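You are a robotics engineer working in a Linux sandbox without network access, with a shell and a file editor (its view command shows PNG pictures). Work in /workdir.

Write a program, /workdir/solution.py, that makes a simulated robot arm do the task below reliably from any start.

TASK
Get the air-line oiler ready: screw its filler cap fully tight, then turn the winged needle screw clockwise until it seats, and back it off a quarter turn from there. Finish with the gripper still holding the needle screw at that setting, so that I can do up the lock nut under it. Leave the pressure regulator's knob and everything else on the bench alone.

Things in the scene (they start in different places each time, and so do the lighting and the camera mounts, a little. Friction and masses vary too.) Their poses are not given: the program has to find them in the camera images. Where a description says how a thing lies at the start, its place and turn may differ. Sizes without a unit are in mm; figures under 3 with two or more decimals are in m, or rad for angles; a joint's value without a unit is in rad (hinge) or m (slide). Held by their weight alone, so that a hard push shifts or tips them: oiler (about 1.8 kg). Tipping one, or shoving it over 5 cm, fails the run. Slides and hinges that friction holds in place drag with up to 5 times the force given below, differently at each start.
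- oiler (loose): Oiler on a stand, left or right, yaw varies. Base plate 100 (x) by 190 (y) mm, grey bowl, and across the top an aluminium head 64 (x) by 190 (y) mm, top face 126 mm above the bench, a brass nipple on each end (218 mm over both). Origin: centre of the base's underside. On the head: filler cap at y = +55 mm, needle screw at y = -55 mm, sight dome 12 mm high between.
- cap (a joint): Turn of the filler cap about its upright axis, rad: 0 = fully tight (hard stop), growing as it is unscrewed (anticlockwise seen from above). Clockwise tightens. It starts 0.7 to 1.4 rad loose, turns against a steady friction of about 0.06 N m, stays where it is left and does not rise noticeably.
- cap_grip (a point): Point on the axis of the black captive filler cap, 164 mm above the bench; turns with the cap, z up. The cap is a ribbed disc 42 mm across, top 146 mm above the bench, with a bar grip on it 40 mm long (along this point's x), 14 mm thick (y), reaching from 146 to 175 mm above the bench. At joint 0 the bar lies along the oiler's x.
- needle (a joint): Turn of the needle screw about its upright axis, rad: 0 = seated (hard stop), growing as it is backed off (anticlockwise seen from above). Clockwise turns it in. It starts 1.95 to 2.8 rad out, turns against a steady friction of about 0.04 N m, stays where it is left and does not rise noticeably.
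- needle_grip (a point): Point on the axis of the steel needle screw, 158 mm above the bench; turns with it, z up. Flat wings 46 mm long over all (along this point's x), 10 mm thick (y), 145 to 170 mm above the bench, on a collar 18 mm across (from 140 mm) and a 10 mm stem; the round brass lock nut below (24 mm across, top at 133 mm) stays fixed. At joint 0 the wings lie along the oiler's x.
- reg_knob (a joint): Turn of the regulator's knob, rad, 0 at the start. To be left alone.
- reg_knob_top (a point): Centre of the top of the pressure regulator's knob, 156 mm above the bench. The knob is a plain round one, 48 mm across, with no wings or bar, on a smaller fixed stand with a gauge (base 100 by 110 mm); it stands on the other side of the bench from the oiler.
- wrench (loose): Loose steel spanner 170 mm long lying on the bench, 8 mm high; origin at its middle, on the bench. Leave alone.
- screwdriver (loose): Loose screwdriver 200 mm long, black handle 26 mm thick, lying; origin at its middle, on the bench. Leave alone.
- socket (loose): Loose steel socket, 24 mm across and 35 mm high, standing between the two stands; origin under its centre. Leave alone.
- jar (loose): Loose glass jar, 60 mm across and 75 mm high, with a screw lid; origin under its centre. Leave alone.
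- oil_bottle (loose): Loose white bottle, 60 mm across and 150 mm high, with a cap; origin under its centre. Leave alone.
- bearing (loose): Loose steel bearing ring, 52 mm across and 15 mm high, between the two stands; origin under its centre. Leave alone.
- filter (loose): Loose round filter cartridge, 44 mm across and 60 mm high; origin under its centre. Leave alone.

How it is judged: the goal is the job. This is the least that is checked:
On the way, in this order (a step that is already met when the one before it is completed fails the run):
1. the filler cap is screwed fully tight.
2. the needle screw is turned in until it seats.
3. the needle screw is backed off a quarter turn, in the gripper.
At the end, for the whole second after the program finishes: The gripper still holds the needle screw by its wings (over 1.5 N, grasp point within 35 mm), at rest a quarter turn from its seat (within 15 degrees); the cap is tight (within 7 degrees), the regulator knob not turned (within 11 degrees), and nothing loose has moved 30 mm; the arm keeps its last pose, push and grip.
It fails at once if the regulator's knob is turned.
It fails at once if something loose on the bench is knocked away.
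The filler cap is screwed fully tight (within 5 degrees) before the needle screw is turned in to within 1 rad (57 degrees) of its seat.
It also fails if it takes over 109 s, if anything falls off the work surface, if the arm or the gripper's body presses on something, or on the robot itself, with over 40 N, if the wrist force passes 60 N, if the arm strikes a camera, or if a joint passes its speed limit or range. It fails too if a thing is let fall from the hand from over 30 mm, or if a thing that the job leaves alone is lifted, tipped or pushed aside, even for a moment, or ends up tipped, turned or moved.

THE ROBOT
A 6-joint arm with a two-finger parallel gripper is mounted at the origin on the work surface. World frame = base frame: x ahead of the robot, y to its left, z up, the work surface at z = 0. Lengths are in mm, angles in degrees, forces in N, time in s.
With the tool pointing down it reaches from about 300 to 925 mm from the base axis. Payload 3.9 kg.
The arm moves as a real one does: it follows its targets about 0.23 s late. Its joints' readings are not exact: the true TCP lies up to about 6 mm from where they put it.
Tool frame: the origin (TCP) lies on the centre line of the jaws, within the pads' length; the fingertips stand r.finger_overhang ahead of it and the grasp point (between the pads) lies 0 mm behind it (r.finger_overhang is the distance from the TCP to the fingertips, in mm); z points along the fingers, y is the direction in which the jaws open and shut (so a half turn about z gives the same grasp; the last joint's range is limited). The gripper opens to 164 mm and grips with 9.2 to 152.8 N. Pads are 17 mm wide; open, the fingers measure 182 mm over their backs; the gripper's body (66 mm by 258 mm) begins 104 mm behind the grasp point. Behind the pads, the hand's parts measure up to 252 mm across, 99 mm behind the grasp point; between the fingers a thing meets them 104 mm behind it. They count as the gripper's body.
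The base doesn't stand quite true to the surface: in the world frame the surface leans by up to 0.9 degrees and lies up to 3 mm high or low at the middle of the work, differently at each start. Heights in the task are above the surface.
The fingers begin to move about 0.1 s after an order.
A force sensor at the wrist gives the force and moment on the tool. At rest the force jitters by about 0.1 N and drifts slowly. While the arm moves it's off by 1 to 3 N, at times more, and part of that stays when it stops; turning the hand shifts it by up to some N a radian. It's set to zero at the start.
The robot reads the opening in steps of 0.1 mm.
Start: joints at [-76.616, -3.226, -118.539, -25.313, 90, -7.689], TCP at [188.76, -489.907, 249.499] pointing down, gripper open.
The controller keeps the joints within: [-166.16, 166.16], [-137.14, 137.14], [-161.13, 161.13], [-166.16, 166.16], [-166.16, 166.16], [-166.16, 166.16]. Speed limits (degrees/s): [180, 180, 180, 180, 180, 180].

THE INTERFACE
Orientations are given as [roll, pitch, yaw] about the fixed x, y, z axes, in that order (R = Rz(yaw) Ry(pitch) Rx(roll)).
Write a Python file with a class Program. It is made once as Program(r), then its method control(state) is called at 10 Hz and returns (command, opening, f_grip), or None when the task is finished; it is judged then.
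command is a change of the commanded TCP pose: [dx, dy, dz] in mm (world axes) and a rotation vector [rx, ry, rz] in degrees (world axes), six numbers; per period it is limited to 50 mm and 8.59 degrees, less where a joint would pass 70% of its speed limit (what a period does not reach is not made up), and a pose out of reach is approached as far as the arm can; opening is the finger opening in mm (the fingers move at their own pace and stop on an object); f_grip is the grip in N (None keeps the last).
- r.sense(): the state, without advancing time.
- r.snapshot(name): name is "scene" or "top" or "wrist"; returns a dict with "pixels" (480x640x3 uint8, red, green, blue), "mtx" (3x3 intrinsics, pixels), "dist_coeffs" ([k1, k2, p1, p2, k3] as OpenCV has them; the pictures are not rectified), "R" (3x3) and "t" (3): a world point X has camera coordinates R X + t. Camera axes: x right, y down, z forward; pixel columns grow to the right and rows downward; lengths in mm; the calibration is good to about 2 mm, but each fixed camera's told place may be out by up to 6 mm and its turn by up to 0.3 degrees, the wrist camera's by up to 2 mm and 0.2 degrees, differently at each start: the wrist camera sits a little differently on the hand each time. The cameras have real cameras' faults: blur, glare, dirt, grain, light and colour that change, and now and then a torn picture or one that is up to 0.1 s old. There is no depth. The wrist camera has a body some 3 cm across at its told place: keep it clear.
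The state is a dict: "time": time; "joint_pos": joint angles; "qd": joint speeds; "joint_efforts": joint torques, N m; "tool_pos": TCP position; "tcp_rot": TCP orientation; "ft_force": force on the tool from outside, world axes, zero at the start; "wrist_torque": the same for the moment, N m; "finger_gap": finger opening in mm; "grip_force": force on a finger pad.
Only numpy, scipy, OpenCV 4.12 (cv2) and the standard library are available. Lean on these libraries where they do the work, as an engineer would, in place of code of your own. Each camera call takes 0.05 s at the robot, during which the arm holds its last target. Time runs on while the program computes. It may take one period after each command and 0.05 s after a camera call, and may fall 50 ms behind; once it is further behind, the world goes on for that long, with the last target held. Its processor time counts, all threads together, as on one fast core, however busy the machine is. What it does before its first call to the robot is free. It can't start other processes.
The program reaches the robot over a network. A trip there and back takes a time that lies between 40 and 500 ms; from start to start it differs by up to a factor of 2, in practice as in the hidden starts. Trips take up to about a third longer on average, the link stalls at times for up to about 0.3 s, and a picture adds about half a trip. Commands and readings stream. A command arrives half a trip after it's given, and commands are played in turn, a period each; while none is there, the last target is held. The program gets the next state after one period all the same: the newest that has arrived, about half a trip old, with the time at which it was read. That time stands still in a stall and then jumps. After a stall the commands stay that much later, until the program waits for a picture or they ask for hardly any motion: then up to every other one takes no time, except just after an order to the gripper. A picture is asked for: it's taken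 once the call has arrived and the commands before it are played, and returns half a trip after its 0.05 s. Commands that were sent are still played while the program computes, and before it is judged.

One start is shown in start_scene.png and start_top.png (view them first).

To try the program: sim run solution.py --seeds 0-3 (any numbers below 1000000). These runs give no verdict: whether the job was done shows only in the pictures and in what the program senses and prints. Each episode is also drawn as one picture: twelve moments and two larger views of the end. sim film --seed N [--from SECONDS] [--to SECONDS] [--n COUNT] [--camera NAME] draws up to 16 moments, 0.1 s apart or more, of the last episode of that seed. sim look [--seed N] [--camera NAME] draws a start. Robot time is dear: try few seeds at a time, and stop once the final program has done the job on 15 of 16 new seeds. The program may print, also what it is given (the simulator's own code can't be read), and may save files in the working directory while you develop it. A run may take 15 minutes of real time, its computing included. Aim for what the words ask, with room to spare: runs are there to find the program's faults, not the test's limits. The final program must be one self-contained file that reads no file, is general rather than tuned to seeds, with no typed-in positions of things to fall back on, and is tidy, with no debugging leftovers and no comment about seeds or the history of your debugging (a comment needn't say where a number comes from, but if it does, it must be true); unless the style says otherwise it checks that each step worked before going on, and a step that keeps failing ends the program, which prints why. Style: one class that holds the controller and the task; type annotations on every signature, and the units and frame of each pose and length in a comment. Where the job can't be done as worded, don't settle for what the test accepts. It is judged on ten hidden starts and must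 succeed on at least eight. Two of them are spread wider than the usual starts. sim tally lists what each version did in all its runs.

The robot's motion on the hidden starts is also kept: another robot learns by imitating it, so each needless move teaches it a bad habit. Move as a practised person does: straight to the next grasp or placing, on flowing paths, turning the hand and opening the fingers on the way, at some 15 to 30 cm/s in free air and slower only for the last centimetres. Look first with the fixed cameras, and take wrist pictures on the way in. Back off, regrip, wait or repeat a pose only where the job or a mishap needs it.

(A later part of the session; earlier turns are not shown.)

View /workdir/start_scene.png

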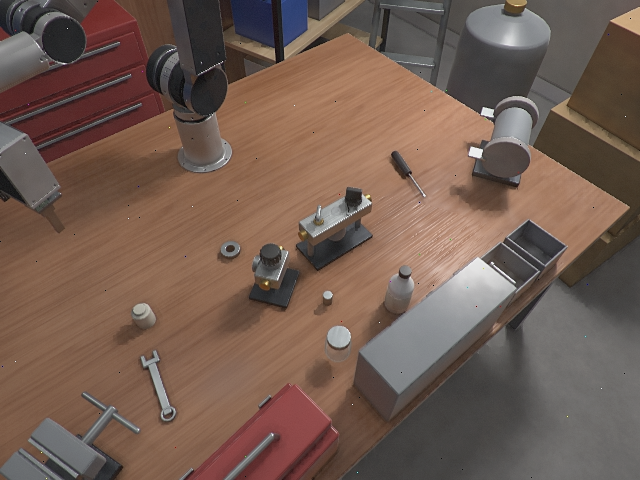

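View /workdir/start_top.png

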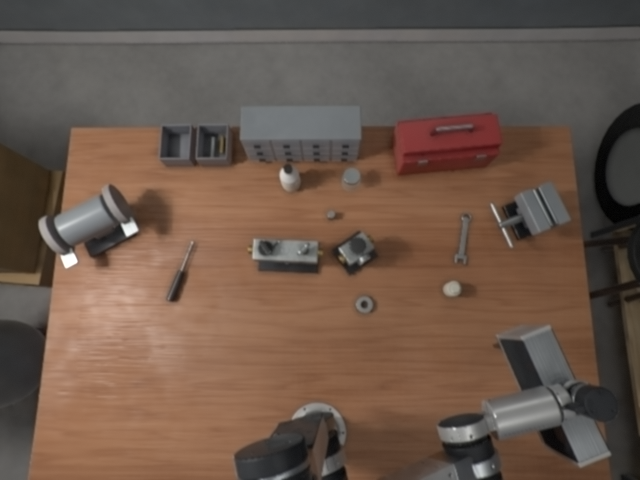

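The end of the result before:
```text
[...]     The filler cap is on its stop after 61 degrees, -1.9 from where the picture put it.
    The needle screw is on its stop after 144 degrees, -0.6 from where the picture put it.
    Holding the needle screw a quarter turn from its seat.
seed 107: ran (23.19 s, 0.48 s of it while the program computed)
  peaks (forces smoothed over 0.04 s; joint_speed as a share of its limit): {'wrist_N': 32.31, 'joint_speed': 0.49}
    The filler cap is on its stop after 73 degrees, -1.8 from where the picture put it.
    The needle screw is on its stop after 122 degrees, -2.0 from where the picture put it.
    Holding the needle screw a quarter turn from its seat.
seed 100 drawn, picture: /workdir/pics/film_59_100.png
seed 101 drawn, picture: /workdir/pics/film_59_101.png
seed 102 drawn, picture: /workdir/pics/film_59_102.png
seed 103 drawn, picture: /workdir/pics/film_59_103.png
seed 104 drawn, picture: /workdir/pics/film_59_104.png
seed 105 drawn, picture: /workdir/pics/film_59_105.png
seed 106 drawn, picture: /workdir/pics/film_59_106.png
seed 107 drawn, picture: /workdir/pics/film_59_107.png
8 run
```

```bash
cd /workdir && md5sum solution.py && sim run solution.py --seeds 108-115 2>&1 | tee dev/final2.log
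```

```bash
cd /workdir && cat solution.py
```

```text
d94282fc6e4347eb15a57740e4b29037  solution.py
seed 108: ran (21.97 s, 0.38 s of it while the program computed)
  peaks (forces smoothed over 0.04 s; joint_speed as a share of its limit): {'wrist_N': 31.72, 'joint_speed': 0.49}
  printed:
    The filler cap is on its stop after 65 degrees, -1.2 from where the picture put it.
    The needle screw is on its stop after 136 degrees, -2.0 from where the picture put it.
    Holding the needle screw a quarter turn from its seat.
seed 109: ran (21.62 s, 0.33 s of it while the program computed)
  peaks (forces smoothed over 0.04 s; joint_speed as a share of its limit): {'wrist_N': 33.93, 'joint_speed': 0.43}
  printed:
    The filler cap is on its stop after 80 degrees, -1.9 from where the picture put it.
    The needle screw is on its stop after 160 degrees, -1.7 from where the picture put it.
    Holding the needle screw a quarter turn from its seat.
seed 110: ran (22.21 s, 0.37 s of it while the program computed)
  peaks (forces smoothed over 0.04 s; joint_speed as a share of its limit): {'wrist_N': 30.22, 'joint_speed': 0.47}
  printed:
    The filler cap is on its stop after 59 degrees, -1.8 from where the picture put it.
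    The needle screw is on its stop after 137 degrees, -0.3 from where the picture put it.
    Holding the needle screw a quarter turn from its seat.
seed 111: ran (22.16 s, 0.32 s of it while the program computed)
  peaks (forces smoothed over 0.04 s; joint_speed as a share of its limit): {'wrist_N': 28.16, 'joint_speed': 0.48}
  printed:
    The filler cap is on its stop after 49 degrees, -1.6 from where the picture put it.
    The needle screw is on its stop after 127 degrees, -2.3 from where the picture put it.
    Holding the needle screw a quarter turn from its seat.
seed 112: ran (22.11 s, 0.36 s of it while the program computed)
  peaks (forces smoothed over 0.04 s; joint_speed as a share of its limit): {'wrist_N': 26.44, 'joint_speed': 0.48}
  printed:
    The filler cap is on its stop after 71 degrees, -1.2 from where the picture put it.
    The needle screw is on its stop after 115 degrees, -0.5 from where the picture put it.
    Holding the needle screw a quarter turn from its seat.
seed 113: ran (22.47 s, 0.39 s of it while the program computed)
  peaks (forces smoothed over 0.04 s; joint_speed as a share of its limit): {'wrist_N': 30.62, 'joint_speed': 0.5}
  printed:
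    The filler cap is on its stop after 70 degrees, -2.2 from where the picture put it.
    The needle screw is on its stop after 135 degrees, -3.0 from where the picture put it.
    Holding the needle screw a quarter turn from its seat.
seed 114: ran (21.83 s, 0.54 s of it while the program computed)
  peaks (forces smoothed over 0.04 s; joint_speed as a share of its limit): {'wrist_N': 31.95, 'joint_speed': 0.47}
  printed:
    The filler cap is on its stop after 46 degrees, -2.0 from where the picture put it.
    The needle screw is on its stop after 120 degrees, -2.0 from where the picture put it.
    Holding the needle screw a quarter turn from its seat.
seed 115: ran (20.92 s, 0.24 s of it while the program computed)
  peaks (forces smoothed over 0.04 s; joint_speed as a share of its limit): {'wrist_N': 36.56, 'joint_speed': 0.47}
  printed:
    The filler cap is on its stop after 59 degrees, -1.3 from where the picture put it.
    The needle screw is on its stop after 120 degrees, -0.7 from where the picture put it.
    Holding the needle screw a quarter turn from its seat.
seed 108 drawn, picture: /workdir/pics/film_67_108.png
seed 109 drawn, picture: /workdir/pics/film_67_109.png
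seed 110 drawn, picture: /workdir/pics/film_67_110.png
seed 111 drawn, picture: /workdir/pics/film_67_111.png
seed 112 drawn, picture: /workdir/pics/film_67_112.png
seed 113 drawn, picture: /workdir/pics/film_67_113.png
seed 114 drawn, picture: /workdir/pics/film_67_114.png
seed 115 drawn, picture: /workdir/pics/film_67_115.png
8 run
```

```text
"""Tighten the oiler's filler cap, seat its needle screw and back it off a quarter turn.

Lengths are in mm, angles in degrees, forces in N, moments in N m, times in s.
World frame: the robot's base, z up. Oiler frame: the centre of its base's underside, y
towards the cap. A yaw is a turn about world z, anticlockwise seen from above.
Hand pose:  [x, y, z, yaw] of the TCP in the world, fingers down, yaw that of tool x.
Oiler pose: [x, y, z, yaw, lean about x, lean about y] of its head's top centre in the world.
Edges: array (n, 2, 3 or 2) of a point and a second one a little further along an outline;
outlines run anticlockwise seen from above.
"""
from typing import Any, Generator, Optional

import cv2
import numpy as np
from scipy.ndimage import gaussian_filter1d
from scipy.optimize import approx_fprime, least_squares
from scipy.spatial.transform import Rotation

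Array = np.ndarray
Shot = dict[str, Any]                   # a picture and its calibration, as r.snapshot gives it
Screw = dict[str, Any]                  # Program.CAP or Program.NEEDLE
Steps = Generator[Array, None, Any]     # yields the hand pose to command in each period


class Program:
    """Finds the oiler in the pictures and turns its two screws, feeling for their stops."""

    PERIOD = 0.1                        # s
    TRIES = 3

    # The oiler; mm, oiler frame.
    HEAD_HALF = (32.0, 95.0)
    HEAD_TOP = 126.0
    HEAD_FOOT = 92.0
    PLATE_HALF = (50.0, 95.0)
    PLATE_TOP = 10.0
    # y: its axis; thickness: of its grip; seen_at: height at which the grip's edges are sought;
    # hold: TCP height on the grip; loose: its turn at the start, degrees; drag: its most friction,
    # N m; press: N downwards while it is turned, or the oiler would spin on the bench instead.
    CAP = dict(name="filler cap", y=55.0, thickness=14.0, seen_at=166.0, hold=169.0,
               loose=(40.0, 80.0), drag=0.30, press=27.0)
    NEEDLE = dict(name="needle screw", y=-55.0, thickness=10.0, seen_at=166.0, hold=165.0,
                  loose=(112.0, 160.0), drag=0.20, press=18.0)
    BACK_OFF = 90.0                     # degrees

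    # Moving.
    OPENING = 50.0                      # mm, on the way to a grip
    CLEARANCE = 34.0                    # mm above a hold, where the fingertips pass over both grips
    OVERVIEW_HEIGHT = 225.0             # mm, world z of the TCP for the first wrist picture
    WRIST_RANGE = 164.0                 # degrees either way, last joint, short of its limit
    BASE_ROOM = 340.0                   # mm, least distance of the TCP from the base axis
    FREE_SPEED = 280.0                  # mm/s
    LIFT_SPEED = 170.0                  # mm/s, away from a grip or towards the place above it
    NEAR_SPEED = 90.0                   # mm/s, down round a grip
    FREE_TURN = 80.0                    # degrees/s

    # Turning a screw.
    GRIP = 40.0                         # N
    HARD_GRIP = 90.0                    # N, to square up a grip that sits askew between the pads
    GRIP_PLAY = 2.0                     # degrees of the hand's turn that the pads take up on reversing
    PRESS_STEP = 9.0                    # N per period
    # The arm's give at the TCP, mm per N; axes: out from the base, round it, up.
    COMPLIANCE = np.array([[0.17, 0.0, 0.14], [0.0, 0.15, 0.0], [0.14, 0.0, 0.17]])
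    FEED_FORWARD = 0.8                  # share of a change in the press that is commanded outright
    FORCE_GAIN = 0.5                    # 1/s, low because of the link's delay
    ECHO = 8                            # periods that a command may take to show in the readings
    SENSOR_LEVER = 0.25                 # m, from the grip up to the wrist sensor
    SCREW_TURN = 65.0                   # degrees/s
    SCREW_BRAKING = 80.0                # degrees/s^2
    TORQUE_DRIFT = 0.04                 # N m by which the sensor may drift during a turn
    STOP_TORQUE = 0.08                  # N m above the running friction
    STOP_BEYOND = 2.5                   # degrees past a stop as seen at which the turn is aimed
    STOP_LEAD = 1.5                     # degrees that the command may run ahead of the hand after that
    STOP_WINDOW = 6.0                   # degrees between a stop as felt and as seen
    SEEN_TIGHT = 2.5                    # degrees from its stop within which the cap shows as tight

    # The wrist camera.
    CLEAR_ROWS = 255                    # px, rows of its picture that the hand does not cover
    # Fingertip edges at OPENING in its picture if it sits exactly as told; px, (u, v) to (u, v).
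    FINGER_EDGES = ((317.5, 263.2, 317.1, 283.2), (313.3, 263.2, 311.6, 283.2),
                    (305.9, 260.2, 312.4, 260.2), (313.7, 262.0, 316.7, 262.0),
                    (304.8, 261.1, 297.0, 279.1), (389.9, 260.2, 397.4, 260.2),
                    (399.5, 261.3, 418.0, 279.3), (386.4, 264.2, 385.5, 277.2))
    FINGER_DEPTH = 238.0                # mm, of those edges along the camera's z

    def __init__(self, r: Any) -> None:
        cv2.setNumThreads(1)
        self.r = r
        self.state: dict[str, Any] = {}
        self.hand = np.zeros(4)         # hand pose last commanded
        self.opening = self.OPENING     # mm, commanded
        self.force = self.GRIP          # N, commanded
        self.turn_rate = 0.0            # degrees/s, commanded while a screw is turned
        self.presses = [0.0]            # N, commanded downwards in each period on a screw
        self.rest_load = np.zeros(3)    # N, world: what load() reads with an empty hand
        self.rest_torque = 0.0          # N m about world z, likewise
        self.arm_offset = 0.0           # mm, of the TCP sideways from the plane of the first joint
        self.steps = self.task()

    def control(self, state: dict[str, Any]) -> Optional[tuple[Array, float, float]]:
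        """Advance the task by one period."""
        self.state = state
        try:
            pose = next(self.steps)
        except StopIteration:
            return None
        except RuntimeError as why:
            print(f"Stopped: {why}.")
            return None
        step, self.hand = pose - self.hand, pose.copy()
        return np.r_[step[:3], 0.0, 0.0, step[3]], self.opening, self.force

    # ------------------------------------------------------------------ the task

    def task(self) -> Steps:
        """The whole job."""
        self.hand = np.r_[self.state["tool_pos"], self.state["tcp_rot"][2]]
        self.arm_offset = self.hand[:2] @ self.heading(self.state["joint_pos"][0] + 90.0)
        oiler = self.find_oiler()
        oiler, _ = yield from self.screw_home(self.CAP, oiler, rough=True)
        _, seat = yield from self.screw_home(self.NEEDLE, oiler, rough=False)
        yield from self.back_off(seat)

    def screw_home(self, screw: Screw, oiler: Array, rough: bool) -> Steps:
        """Grip a screw and turn it clockwise onto its stop; returns the oiler pose and the hand's yaw there.

        `rough` says that `oiler` is in doubt, so that the whole of it must be seen first.
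        """
        least, most = screw["loose"]
        expected = (least + most) / 2.0
        for _ in range(self.TRIES):
            yield from self.go_to_look(screw, oiler, expected, rough)
            oiler, turn = yield from self.look(screw, oiler, (least, most), rough)
            rough = True
            hold, stop = self.hold_pose(screw, oiler, turn, 3.5)
            if screw is self.CAP and turn < self.SEEN_TIGHT:
                print("The picture shows the filler cap on its stop.")
                return oiler, stop
            above = hold + [0.0, 0.0, self.CLEARANCE, 0.0]
            yield from self.move([above, hold], [self.LIFT_SPEED, self.NEAR_SPEED])
            if (yield from self.grip(screw)):
                felt = yield from self.turn_to_stop(screw, stop)
                if felt is not None:
                    print(f"The {screw['name']} is on its stop after {hold[3] - felt:.0f} degrees, "
                          f"{felt - stop:+.1f} from where the picture put it.")
                    return oiler, felt
                least, expected, fault = 0.0, 0.0, "no stop was felt where the picture put it"
            else:
                fault = "the fingers did not close on its grip"
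            print(f"The {screw['name']}: {fault}.")
        clear = yield from self.let_go()
        yield from self.move([clear], [self.LIFT_SPEED])
        raise RuntimeError(f"the {screw['name']} could not be screwed home: {fault}")

    def go_to_look(self, screw: Screw, oiler: Array, turn: float, rough: bool) -> Steps:
        """Carry the hand towards a screw expected `turn` from its stop, as far as the place for a picture."""
        hold, _ = self.hold_pose(screw, oiler, turn, 12.0 if rough else 7.0)
        if rough:
            view = self.overview_pose(oiler, hold)
        else:
            view = hold + np.r_[-20.0 * self.heading(hold[3]), 45.0, 0.0]    # mm back along tool x, and up
            view[3] = np.clip(view[3], *self.yaw_range(view))
        clear = yield from self.let_go()
        early = self.FREE_TURN * (clear[2] - self.hand[2]) / self.LIFT_SPEED    # degrees turned while lifting
        clear[3] += np.clip(view[3] - clear[3], -early, early)
        path = self.round_base(clear, view)
        yield from self.move([clear, *path], [self.LIFT_SPEED] + [self.FREE_SPEED] * len(path))

    def let_go(self) -> Steps:
        """Stop pressing, so that the arm does not spring, and open the fingers.

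        Returns the nearest hand pose that is clear of the grips.
        """
        if self.opening == self.OPENING:
            return self.hand.copy()
        while self.presses[-1] > 0.0:
            yield self.twist(self.hand[3], 0.0)
        self.opening = self.OPENING
        return self.hand + [0.0, 0.0, self.CLEARANCE, 0.0]

    def look(self, screw: Screw, oiler: Array, turns: tuple[float, float], rough: bool) -> Steps:
        """Take a wrist picture; returns the oiler pose and the screw's turn from its stop."""
        yield from self.wait(3)
        for needed in np.linspace(0.5, 0.38, self.TRIES):
            shot = self.wrist_shot()
            seen, share = self.fit_oiler(shot, oiler, rough)
            if share > needed:
                break
        else:
            raise RuntimeError(f"the wrist camera cannot make out the oiler round its {screw['name']}")
        turn = self.grip_turn(shot, seen, screw, turns)
        self.state = self.r.sense()
        if np.abs(self.state["qd"]).max() < 0.6:
            self.hand = self.measured_hand()    # at rest, the reading shows where the commands have led
        return seen, turn

    def grip(self, screw: Screw) -> Steps:
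        """Close the fingers and start to press down; returns whether they hold the screw's grip."""
        self.opening, self.force = 0.0, self.GRIP
        yield from self.wait(4)
        self.rest_load = self.load()
        self.rest_torque = self.state["wrist_torque"][2]
        self.presses = [0.0] * self.ECHO
        while self.presses[-1] < screw["press"]:
            yield self.twist(self.hand[3], screw["press"])
        for _ in range(20):
            if self.holds(screw):
                if self.state["finger_gap"] > screw["thickness"] + 0.3:
                    self.force = self.HARD_GRIP
                return True
            yield self.hand
        return False

    def turn_to_stop(self, screw: Screw, stop: float) -> Steps:
        """Turn clockwise, braking towards the yaw `stop`, until the torque rises above the friction.

        Returns the hand's yaw when it did, or None if that was not near `stop`.
        """
        start = self.hand[3]
        last = max(stop - self.STOP_WINDOW - self.STOP_LEAD, self.yaw_range(self.hand)[0])
        friction = screw["drag"] + self.TORQUE_DRIFT    # N m; falls to the least steady torque met
        torques: list[float] = []
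        for _ in range(120):
            yaw = self.measured_hand()[3]
            torque = self.state["wrist_torque"][2] - self.rest_torque
            if yaw < stop + self.STOP_WINDOW and torque > friction + self.STOP_TORQUE:
                return yaw
            jammed = torque > 2.5 * screw["drag"]
            if jammed or yaw < max(stop - self.STOP_WINDOW, last + 0.3) or not self.holds(screw):
                break
            if yaw < start - self.STOP_WINDOW:
                torques.append(torque)
                if len(torques) >= 5:
                    friction = min(friction, np.median(torques[-5:]))
            yield self.twist(max(min(stop - self.STOP_BEYOND, yaw - self.STOP_LEAD), last), screw["press"])
        return None

    def back_off(self, seat: float) -> Steps:
        """Turn the needle screw out from the yaw `seat` and come to rest, still holding it."""
        goal = seat + self.BACK_OFF + self.GRIP_PLAY
        self.turn_rate = 0.0
        for _ in range(80):
            if not self.holds(self.NEEDLE):
                raise RuntimeError("the needle screw slipped from the fingers")
            if abs(goal - self.measured_hand()[3]) < 0.5:
                print("Holding the needle screw a quarter turn from its seat.")
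                return
            yield self.twist(goal, self.NEEDLE["press"])
        raise RuntimeError("the needle screw did not reach its setting")

    # ------------------------------------------------------------------ feeling

    def measured_hand(self) -> Array:
        """Hand pose as last read, its yaw unwrapped to lie near the commanded one."""
        lag = (self.state["tcp_rot"][2] - self.hand[3] + 180.0) % 360.0 - 180.0
        return np.r_[self.state["tool_pos"], self.hand[3] + lag]

    def holds(self, screw: Screw) -> bool:
        """Whether the fingers are pressing on something as thick as the screw's grip."""
        extra = self.state["finger_gap"] - screw["thickness"]
        return self.state["grip_force"] > self.GRIP / 5.0 and -2.0 < extra < 6.0

    def load(self) -> Array:
        """Force on the fingertips, world frame; sideways from the moments, which read steadier."""
        moment = self.state["wrist_torque"]
        return np.array([-moment[1] / self.SENSOR_LEVER, moment[0] / self.SENSOR_LEVER, self.state["ft_force"][2]])

    def twist(self, yaw: float, press: float) -> Array:
        """Next hand pose of a turn towards `yaw`, pressing down with `press` and giving way sideways."""
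        left = yaw - self.hand[3]
        rate = min(self.SCREW_TURN, abs(self.turn_rate) + 2.0 * self.SCREW_BRAKING * self.PERIOD,
                   np.sqrt(2.0 * self.SCREW_BRAKING * abs(left)), abs(left) / self.PERIOD)
        self.turn_rate = np.sign(left) * rate
        more = np.clip(press - self.presses[-1], -self.PRESS_STEP, self.PRESS_STEP)
        self.presses.append(self.presses[-1] + more)
        excess = self.load() - self.rest_load - [0.0, 0.0, self.presses[-self.ECHO]]
        relief = self.FORCE_GAIN * self.PERIOD * excess - [0.0, 0.0, self.FEED_FORWARD * more]
        axes = Rotation.from_euler("z", np.arctan2(self.hand[1], self.hand[0])).as_matrix()
< truncated lines 279-327 >
..., 13)[1:, None]
        path = start + share * (goal - start)
        radii = np.linalg.norm(path[:, :2], axis=1)
        near = np.argmin(radii[:-1])
        bow = 4.0 * share * (1.0 - share)
        push = max(self.BASE_ROOM - radii[near], 0.0) / bow[near]
        path[:, :2] += bow * push * path[near, :2] / radii[near]
        return list(path)

    def move(self, via: list[Array], speeds: list[float]) -> Steps:
        """Run through hand poses at the legs' speeds (mm/s), with rounded corners and soft ends."""
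        poses = np.array([self.hand, *via])
        legs = np.diff(poses, axis=0)
        spans = np.maximum(np.linalg.norm(legs[:, :3], axis=1) / speeds, np.abs(legs[:, 3]) / self.FREE_TURN)
        times = np.r_[0.0, np.cumsum(spans)]
        blend = 3                       # periods either side of a corner
        ticks = self.PERIOD * np.arange(1 - blend, np.ceil(times[-1] / self.PERIOD) + blend + 1)
        path = np.column_stack([np.interp(ticks, times, axis) for axis in poses.T])
        yield from gaussian_filter1d(path, 1.3, axis=0, mode="nearest", radius=blend)

    def wait(self, periods: int) -> Steps:
        """Hold the hand pose."""
        for _ in range(periods):
            yield self.hand

    # ------------------------------------------------------------------ geometry

    def place(self, oiler: Array, points: Array) -> Array:
        """Points (..., 3) from the oiler frame into the world."""
        turn = (Rotation.from_rotvec([oiler[4], oiler[5], 0.0], degrees=True)
                * Rotation.from_euler("z", oiler[3], degrees=True))
        return (points - [0.0, 0.0, self.HEAD_TOP]) @ turn.as_matrix().T + oiler[:3]

    @staticmethod
    def project(shot: Shot, points: Array) -> Array:
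        """Pixels (..., 2) of world points (..., 3)."""
        pixels, _ = cv2.projectPoints(points.reshape(-1, 3), cv2.Rodrigues(shot["R"])[0], shot["t"],
                                      shot["mtx"], shot["dist_coeffs"])
        return pixels.reshape(*points.shape[:-1], 2)

    @staticmethod
    def box(half_x: float, half_y: float, heights: tuple[float, ...]) -> Array:
        """Corners of a rectangle about the z axis at each height, anticlockwise; oiler frame."""
        return np.array([[sx * half_x, sy * half_y, z] for z in heights
                         for sx, sy in ((1, -1), (1, 1), (-1, 1), (-1, -1))])

    @staticmethod
    def line(start: Array, end: Array, count: int) -> Array:
        """Edges along a straight line, its ends left out; in the frame and units of its ends."""
        points = np.linspace(start, end, count + 2)[1:-1]
        return np.stack([points, points + 0.01 * (end - start)], axis=1)

    def rectangle(self, half_x: float, half_y: float, z: float, count: int) -> Array:
        """Edges of a level rectangle, `count` on each side; oiler frame."""
        corners = self.box(half_x, half_y, (z,))
        return np.concatenate([self.line(a, b, count) for a, b in zip(corners, np.roll(corners, -1, axis=0))])

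    def circle(self, radius: float, y: float, z: float, count: int) -> Array:
        """Edges of a level circle about (0, y); oiler frame."""
        xy = radius * self.heading(np.linspace(0.0, 360.0, count, endpoint=False)[:, None] + [0.0, 0.5])
        return np.dstack([xy[..., 0], xy[..., 1] + y, np.full((count, 2), z)])

    @staticmethod
    def square(reach: float, step: float) -> Array:
        """A square grid of shifts (n, 2) about zero, px."""
        span = np.arange(-reach, reach + step / 2.0, step)
        return np.stack(np.meshgrid(span, span), axis=-1).reshape(-1, 2)

    @staticmethod
    def normals(pixels: Array) -> Array:
        """Outward unit normals, in the picture, of projected edges."""
        along = pixels[:, 1] - pixels[:, 0]
        return np.c_[-along[:, 1], along[:, 0]] / np.linalg.norm(along, axis=1, keepdims=True)

    # ------------------------------------------------------------------ fixed cameras

    def find_oiler(self) -> Array:
        """Rough oiler pose: where a template of its head best matches both fixed cameras' pictures."""
        cell, reach = 5.0, 110                          # mm per cell; cells either side of the centre
        centre = np.array([550.0, 0.0, self.HEAD_TOP])  # mm, world: middle of the area searched
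        x, y = np.meshgrid(cell * np.arange(-10, 11), cell * np.arange(-23, 24))    # mm, oiler frame
        head = (np.abs(x) <= self.HEAD_HALF[0]) & (np.abs(y) <= self.HEAD_HALF[1])
        for needed in np.linspace(0.6, 0.48, self.TRIES):
            shots = [self.r.snapshot(name) for name in ("top", "scene")]
            plans = [self.plan_view(shot, centre, cell, reach) for shot in shots]
            best, oiler = -1.0, np.zeros(6)
            for yaw in np.arange(-180.0, 180.0, 7.5):
                warp = cv2.getRotationMatrix2D((reach, reach), yaw, 1.0)
                score = 0.0
                for shot, plan in zip(shots, plans):
                    blue, grey = cv2.split(cv2.warpAffine(plan, warp, plan.shape[:2], borderMode=cv2.BORDER_REFLECT))
                    sight = centre + shot["R"].T @ shot["t"]
                    parallax = warp[:, :2] @ sight[:2] * 25.0 / -sight[2]   # the cap stands above the head
                    cap = np.hypot(x - parallax[0], y - parallax[1] - self.CAP["y"]) < 22.0
                    for image, shape, weight in ((blue, head & ~cap, 0.3), (grey, head, 0.2)):
                        template = cv2.GaussianBlur(shape.astype(np.float32), (0, 0), 0.7)
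                        score = score + weight * cv2.matchTemplate(image, template, cv2.TM_CCOEFF_NORMED)
                _, peak, _, corner = cv2.minMaxLoc(score)
                if peak > best:
                    offset = cell * np.subtract(corner, reach) - [x[0, 0], y[0, 0]]
                    best, oiler = peak, np.r_[centre[:2] + offset @ warp[:, :2], self.HEAD_TOP, yaw, 0.0, 0.0]
            if best > needed:
                return oiler
        raise RuntimeError("the fixed cameras do not show the oiler")

    @staticmethod
    def plan_view(shot: Shot, centre: Array, cell: float, reach: int) -> Array:
        """A picture laid onto the level square of cells round a world point (columns along x, rows
        along y), as two channels that tell metal from wood: blue, and blue against red."""
        corner = centre - [cell * reach, cell * reach, 0.0]
        to_camera = np.c_[cell * shot["R"][:, :2], shot["R"] @ corner + shot["t"]]
        maps = cv2.initUndistortRectifyMap(shot["mtx"], shot["dist_coeffs"], np.linalg.inv(to_camera), np.eye(3),
                                           (2 * reach + 1, 2 * reach + 1), cv2.CV_32FC1)
        view = cv2.remap(cv2.medianBlur(shot["pixels"], 3), *maps, cv2.INTER_LINEAR, borderMode=cv2.BORDER_REFLECT)
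        view = np.log(view.astype(np.float32) + 20.0)
        return np.dstack([view[..., 2], view[..., 2] - view[..., 0]])

    # ------------------------------------------------------------------ wrist camera

    def wrist_shot(self) -> Shot:
        """A wrist picture with its gradients, and the camera's place corrected by where it sees the fingertips."""
        shot = dict(self.r.snapshot("wrist"))
        smooth = cv2.GaussianBlur(shot["pixels"].astype(np.float32), (0, 0), 0.7)
        shot["gradient"] = [cv2.Sobel(smooth, -1, du, dv, scale=0.125) for du, dv in ((1, 0), (0, 1))]
        ends = np.reshape(self.FINGER_EDGES, (-1, 2, 2))
        edges = np.concatenate([self.line(a, b, 12) for a, b in ends])
        shift = np.zeros(2)             # px
        for reach, step in ((6.5, 0.5), (0.6, 0.1)):
            shifts = shift + self.square(reach, step)
            slopes = self.slopes(shot, edges, shifts).reshape(len(ends), 12, -1, 3).mean(axis=1)
            shift = shifts[np.argmax(np.sqrt(np.linalg.norm(slopes, axis=-1)).sum(axis=0))]
        shot["t"] = shot["t"] + np.r_[shift * self.FINGER_DEPTH / np.diag(shot["mtx"])[:2], 0.0]
        return shot

    def slopes(self, shot: Shot, pixels: Array, shifts: Array) -> Array:
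        """Colour gradient (edge, shift, channel) outwards across projected edges moved by `shifts` (px)."""
        where = (pixels[:, :1] + shifts).astype(np.float32)
        du, dv = (cv2.remap(gradient, where, None, cv2.INTER_LINEAR) for gradient in shot["gradient"])
        normals = self.normals(pixels).astype(np.float32)
        return du * normals[:, 0, None, None] + dv * normals[:, 1, None, None]

    def outline(self, shot: Shot, oiler: Array) -> tuple[Array, Array, Array]:
        """The oiler's edges in view (oiler frame), the change in red, green and blue expected
        outwards across each, and which of them belong to the head's top face."""
        # For each part: its edges, their colour change, and the shift in height (mm) of the edge that
        # shows where the part's side faces the camera and where it faces away (None: none shows).
        parts = ((self.rectangle(*self.HEAD_HALF, self.HEAD_TOP, 30), (-0.1, -0.2, -0.7), -1.0, -2.0),
                 (self.rectangle(*self.HEAD_HALF, self.HEAD_FOOT, 20), (-0.5, -0.2, 0.0), 0.0, None),
                 (self.rectangle(*self.PLATE_HALF, self.PLATE_TOP, 30), (1.0, 0.3, -0.4), -self.PLATE_TOP, 0.0),
                 (self.circle(21.0, self.CAP["y"], 145.0, 90), (0.3, 0.3, 0.4), -8.0, 0.0),
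                 (self.circle(12.0, self.NEEDLE["y"], 132.0, 90), (-0.8, 0.0, 0.9), -4.0, 0.0))
        # Corners round the head and its nipples, which hide part of the plate; mm, oiler frame.
        head = np.r_[self.box(34.0, 97.0, (self.HEAD_FOOT, self.HEAD_TOP)), self.box(15.0, 112.0, (100.0, 115.0))]
        behind_head = cv2.convexHull(self.project(shot, self.place(oiler, head)).astype(np.float32))
        eye = -shot["R"].T @ shot["t"]  # mm, world
        kept, colours, numbers = [], [], []
        for number, (edges, colour, near_shift, far_shift) in enumerate(parts):
            world = self.place(oiler, edges)
            facing = np.cross(eye - world[:, 0], world[:, 1] - world[:, 0])[:, 2] > 0.0
            edges[..., 2] += np.where(facing, near_shift, far_shift or 0.0)[:, None]
            pixels = self.project(shot, self.place(oiler, edges[:, 0]))
            seen = (pixels[:, 1] < self.CLEAR_ROWS) & (facing | (far_shift is not None))
            if edges[..., 2].max() <= self.PLATE_TOP:
                seen &= [cv2.pointPolygonTest(behind_head, pixel, False) < 0 for pixel in pixels]
            kept.append(edges[seen])
            colours += [colour] * seen.sum()
            numbers += [number] * seen.sum()
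        return np.concatenate(kept), np.array(colours, np.float32), np.array(numbers) == 0

    def slide_outline(self, shot: Shot, oiler: Array, reach: float, step: float, thin: int) -> Array:
        """The oiler pose shifted by up to `reach` px and turned by up to half as many degrees,
        in steps of `step` of either, so that every `thin`th edge lies best on a wrist picture."""
        edges, colours, _ = (values[::thin] for values in self.outline(shot, oiler))
        shifts, best = self.square(reach, step), -np.inf
        for dyaw in np.arange(-reach / 2.0, reach / 2.0 + 0.01, step):
            trial = oiler + [0.0, 0.0, 0.0, dyaw, 0.0, 0.0]
            pixels = self.project(shot, self.place(trial, edges))
            score = np.tanh((self.slopes(shot, pixels, shifts) @ colours[..., None])[..., 0] / 8.0).mean(axis=0)
            if score.max() > best:
                best, turned, targets = score.max(), trial, pixels[:, 0] + shifts[np.argmax(score)]
        points = self.place(turned, edges[:, 0])

        def misfit(offset: Array) -> Array:
            return (self.project(shot, points + np.r_[offset, 0.0]) - targets).ravel()

        turned[:2] += least_squares(misfit, np.zeros(2)).x
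        return turned

    def fit_oiler(self, shot: Shot, guess: Array, rough: bool) -> tuple[Array, float]:
        """Oiler pose that fits a wrist picture, and the share of its outline that was found.

        The head's rounded edge shows further in or out with the light, so its inset (mm) is fitted
        too. Unless `guess` is rough, its height and lean are mostly kept.
        """
        oiler = self.slide_outline(shot, guess, 24.0, 2.0, 4)
        oiler = self.slide_outline(shot, oiler, 4.5, 0.75, 1)
        fit, prior = np.r_[oiler, 1.2], np.r_[guess, 1.2]   # oiler pose, then the inset
        height_doubt, lean_doubt = (5.0, 0.5) if rough else (1.0, 0.25)     # mm, degrees
        doubt = np.array([30.0, 30.0, height_doubt, 10.0, lean_doubt, lean_doubt, 0.7])
        for reach in (6.0, 5.0, 4.0, 3.0, 2.5, 2.0, 1.5):   # px
            edges, colours, on_head = self.outline(shot, fit)
            inward = np.cross([0.0, 0.0, 1.0], edges[:, 1] - edges[:, 0])
            inward *= (on_head / np.linalg.norm(inward, axis=1))[:, None]
            pixels = self.project(shot, self.place(fit, edges + fit[6] * inward[:, None]))
            normals = self.normals(pixels)

            def across(values: Array) -> Array:
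                return (self.project(shot, self.place(values, edges[:, 0] + values[6] * inward)) * normals).sum(axis=1)

            steps = np.arange(-reach, reach + 0.01, 0.25)
            slopes = (self.slopes(shot, pixels, steps[:, None] * normals[:, None]) @ colours[..., None])[..., 0]
            peaks = slopes.argmax(axis=1)
            found = (peaks > 0) * (peaks < len(steps) - 1) * np.clip(slopes.max(axis=1) / 8.0, 0.0, 1.0)
            weights = 0.5 * found / np.hypot(1.0, 2.0 * steps[peaks] / reach)
            jacobian = approx_fprime(fit, across, 0.01)
            fit = fit + np.linalg.lstsq(np.r_[weights[:, None] * jacobian, np.diag(1.0 / doubt)],
                                        np.r_[weights * steps[peaks], (prior - fit) / doubt])[0]
        return fit[:6], float(found.mean())

    def grip_turn(self, shot: Shot, oiler: Array, screw: Screw, turns: tuple[float, float]) -> float:
        """Turn of a screw from its stop: the direction, near the range `turns`, of its grip's edges."""
        half = screw["thickness"] / 2.0 + 3.0   # mm, screw's frame: half width of the band of lines tried
        middle = self.line(np.array([-16.0, 0.0, screw["seen_at"]]), np.array([16.0, 0.0, screw["seen_at"]]), 16)
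        lines = np.concatenate([middle + [0.0, y, 0.0] for y in np.arange(-half, half + 0.1, 0.75)])
        trials = np.arange(turns[0] - 14.0, turns[1] + 14.0, 1.5)
        scores = []
        for turn in trials:
            edges = lines @ Rotation.from_euler("z", turn, degrees=True).as_matrix().T + [0.0, screw["y"], 0.0]
            pixels = self.project(shot, self.place(oiler, edges))
            slopes = np.tanh(self.slopes(shot, pixels, np.zeros((1, 2))).mean(axis=-1) / 5.0)
            scores.append(np.square(slopes.reshape(-1, 16).mean(axis=1)).mean())
        return max(float(trials[np.argmax(gaussian_filter1d(scores, 1.0))]), 0.0)
```

View /workdir/pics/film_59_100.png

View /workdir/pics/film_67_115.png

```bash
cd /workdir && sim tally | tail -40
```

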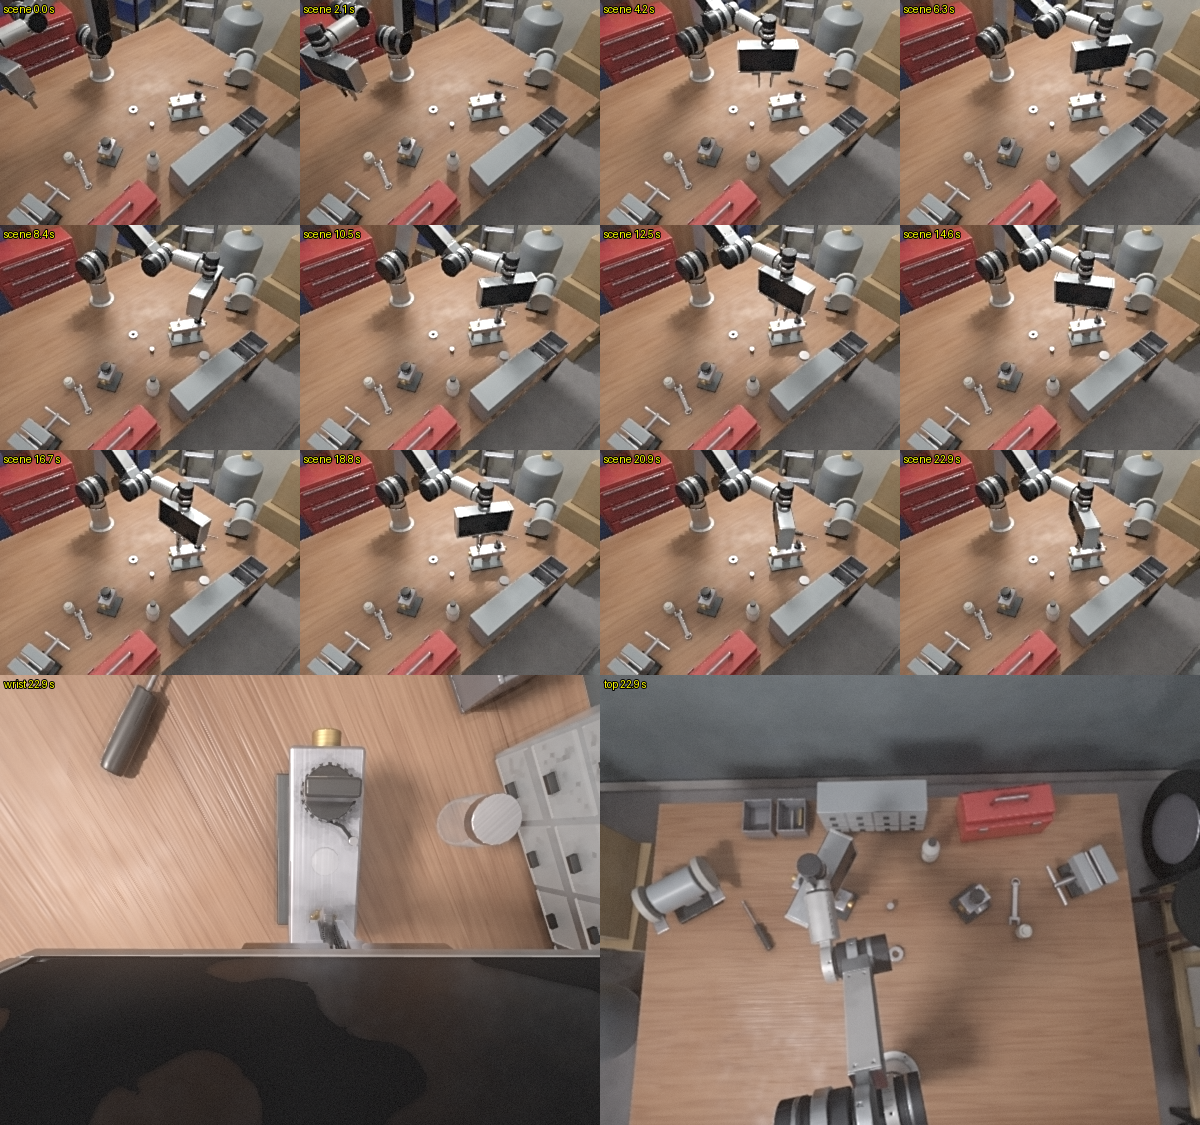

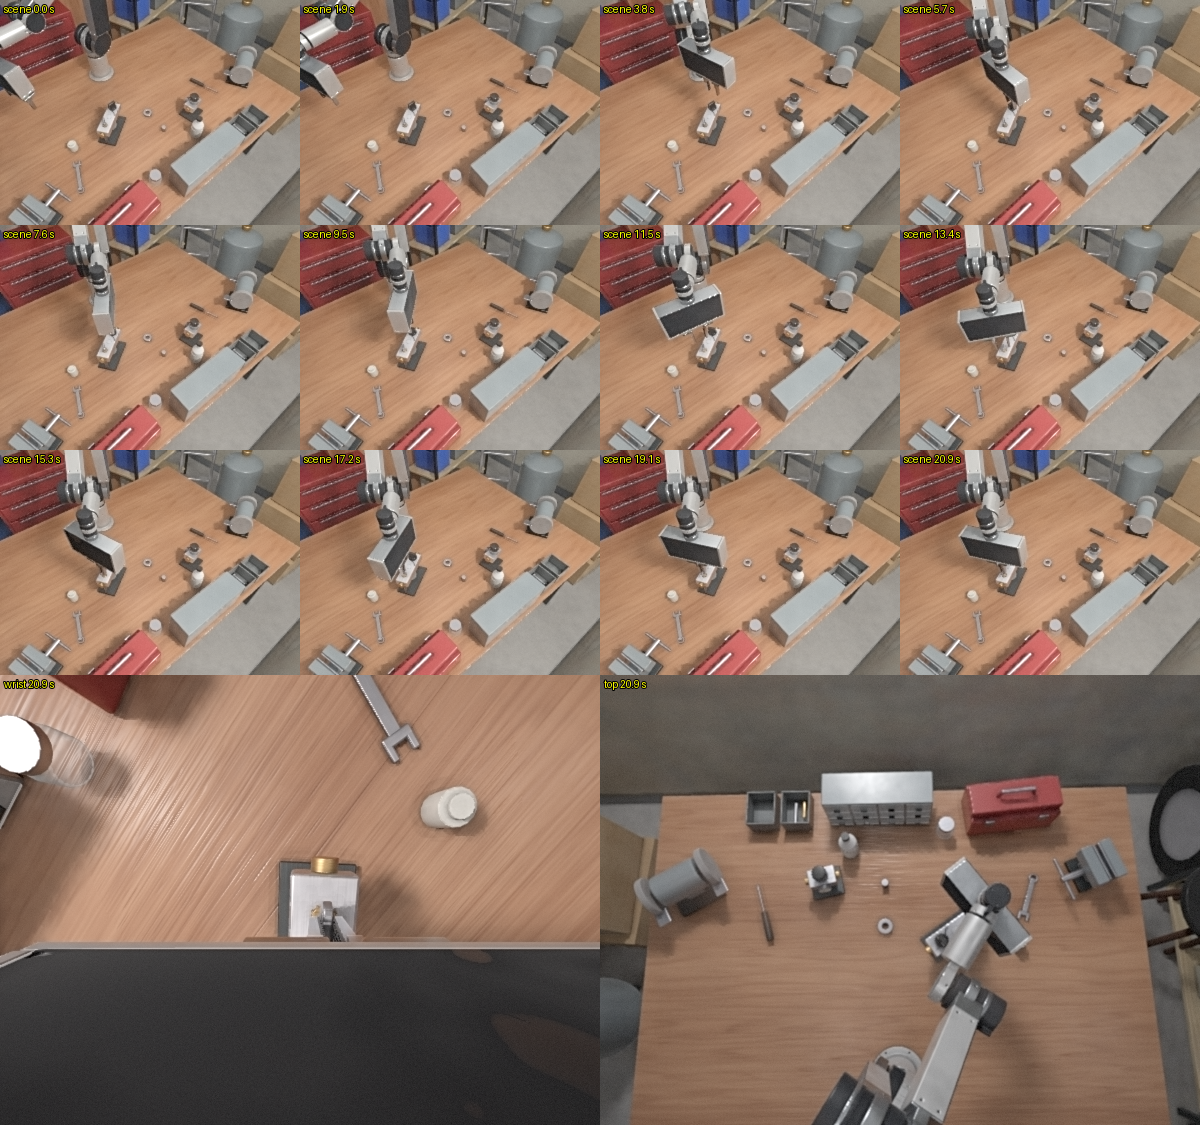

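```text
versions 1-4: 24 runs
version 5, dev/run.py: 6 runs, on seeds 6-11; peak wrist force 2 N, highest fall 0 mm, largest shift of a thing to be left alone 0 mm
version 6, dev/run.py: 2 runs, on seeds 2-3; peak wrist force 24 N, highest fall 0 mm, largest shift of a thing to be left alone 0 mm
version 7, dev/run.py: 4 runs, on seeds 0-1,4-5; peak wrist force 32 N, highest fall 0 mm, largest shift of a thing to be left alone 0 mm
version 8, dev/run.py: 1 runs, on seeds 5; peak wrist force 28 N, highest fall 0 mm, largest shift of a thing to be left alone 0 mm
version 9, dev/run.py: 3 runs, on seeds 0,5-6; peak wrist force 18 N, highest fall 0 mm, largest shift of a thing to be left alone 0 mm
version 10, dev/run.py: 6 runs, on seeds 0,5-9; peak wrist force 32 N, highest fall 0 mm, largest shift of a thing to be left alone 0 mm
version 11, dev/run.py: 1 runs, on seeds 0; peak wrist force 32 N, highest fall 0 mm, largest shift of a thing to be left alone 0 mm
version 12, dev/run.py: 1 runs, on seeds 10; peak wrist force 28 N, highest fall 0 mm, largest shift of a thing to be left alone 0 mm
version 13, dev/run.py: 1 runs, on seeds 11; peak wrist force 27 N, highest fall 0 mm, largest shift of a thing to be left alone 0 mm
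version 14, dev/run.py: 1 runs, on seeds 0; peak wrist force 32 N, highest fall 0 mm, largest shift of a thing to be left alone 0 mm
version 15, dev/run.py: 1 runs, on seeds 12; peak wrist force 31 N, highest fall 0 mm, largest shift of a thing to be left alone 0 mm
version 16, solution.py as it stands: 16 runs, on seeds 100-115; peak wrist force 37 N, highest fall 0 mm, largest shift of a thing to be left alone 0 mm
```

```bash
cd /workdir && python3 -c "
import cv2,numpy as np
t=[]
for s in range(100,116):
    im=cv2.imread(f'pics/film_{59 if s<108 else 67}_{s}.png')
    c=cv2.resize(im[700:970,200:450],None,fx=1.4,fy=1.4,interpolation=cv2.INTER_CUBIC)
    cv2.putText(c,str(s),(5,22),0,0.7,(0,255,255),2);t.append(c)
cv2.imwrite('dev/ends.png',np.vstack([np.hstack(t[i:i+4]) for i in range(0,16,4)]))
"; grep -c "Holding the needle" dev/final1.log dev/final2.log; grep -h "^seed.*ran" dev/final1.log dev/final2.log; md5sum solution.py
```

View /workdir/dev/ends.png

```text
dev/final1.log:8
dev/final2.log:8
seed 100: ran (22.92 s, 0.6 s of it while the program computed)
seed 101: ran (21.62 s, 0.42 s of it while the program computed)
seed 102: ran (22.22 s, 0.62 s of it while the program computed)
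seed 103: ran (22.34 s, 0.4 s of it while the program computed)
seed 104: ran (23.73 s, 0.46 s of it while the program computed)
seed 105: ran (22.93 s, 0.47 s of it while the program computed)
seed 106: ran (22.68 s, 0.53 s of it while the program computed)
seed 107: ran (23.19 s, 0.48 s of it while the program computed)
seed 108: ran (21.97 s, 0.38 s of it while the program computed)
seed 109: ran (21.62 s, 0.33 s of it while the program computed)
seed 110: ran (22.21 s, 0.37 s of it while the program computed)
seed 111: ran (22.16 s, 0.32 s of it while the program computed)
seed 112: ran (22.11 s, 0.36 s of it while the program computed)
seed 113: ran (22.47 s, 0.39 s of it while the program computed)
seed 114: ran (21.83 s, 0.54 s of it while the program computed)
seed 115: ran (20.92 s, 0.24 s of it while the program computed)
d94282fc6e4347eb15a57740e4b29037  solution.py
```

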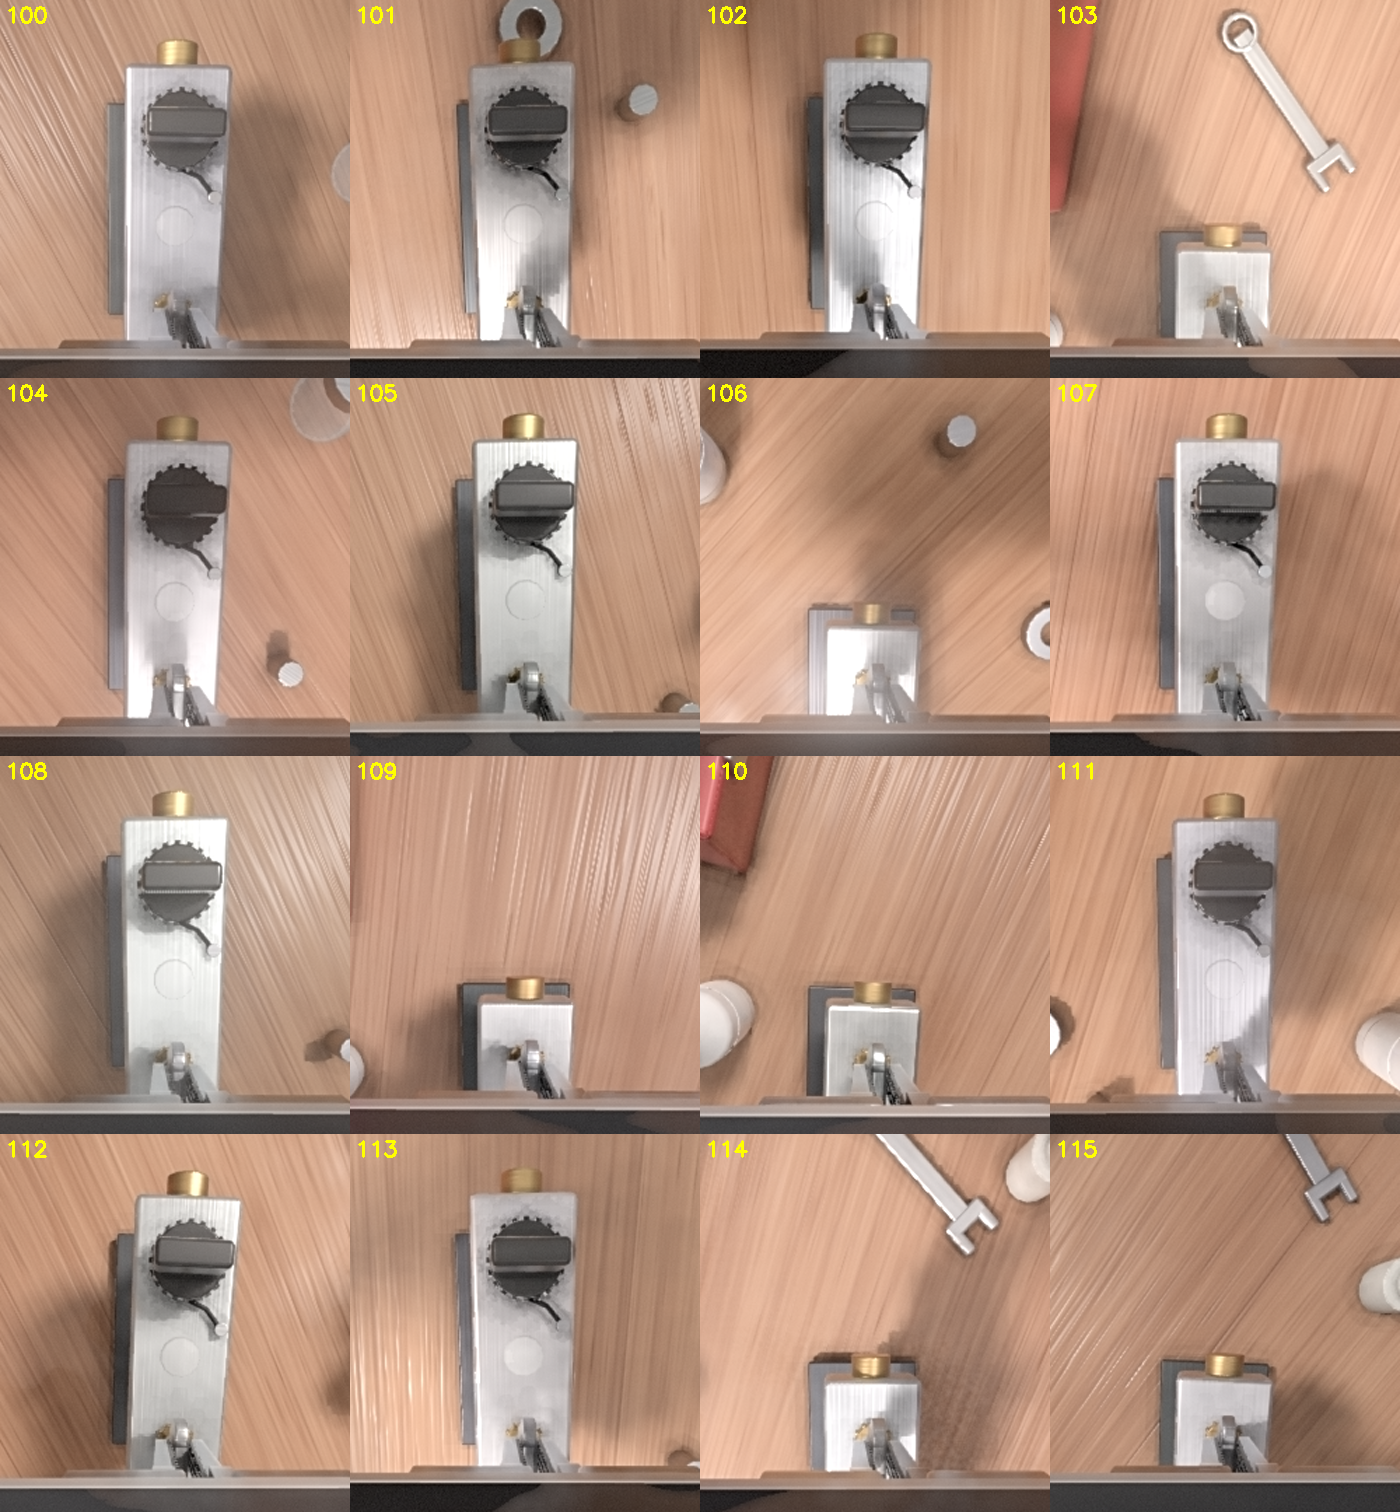

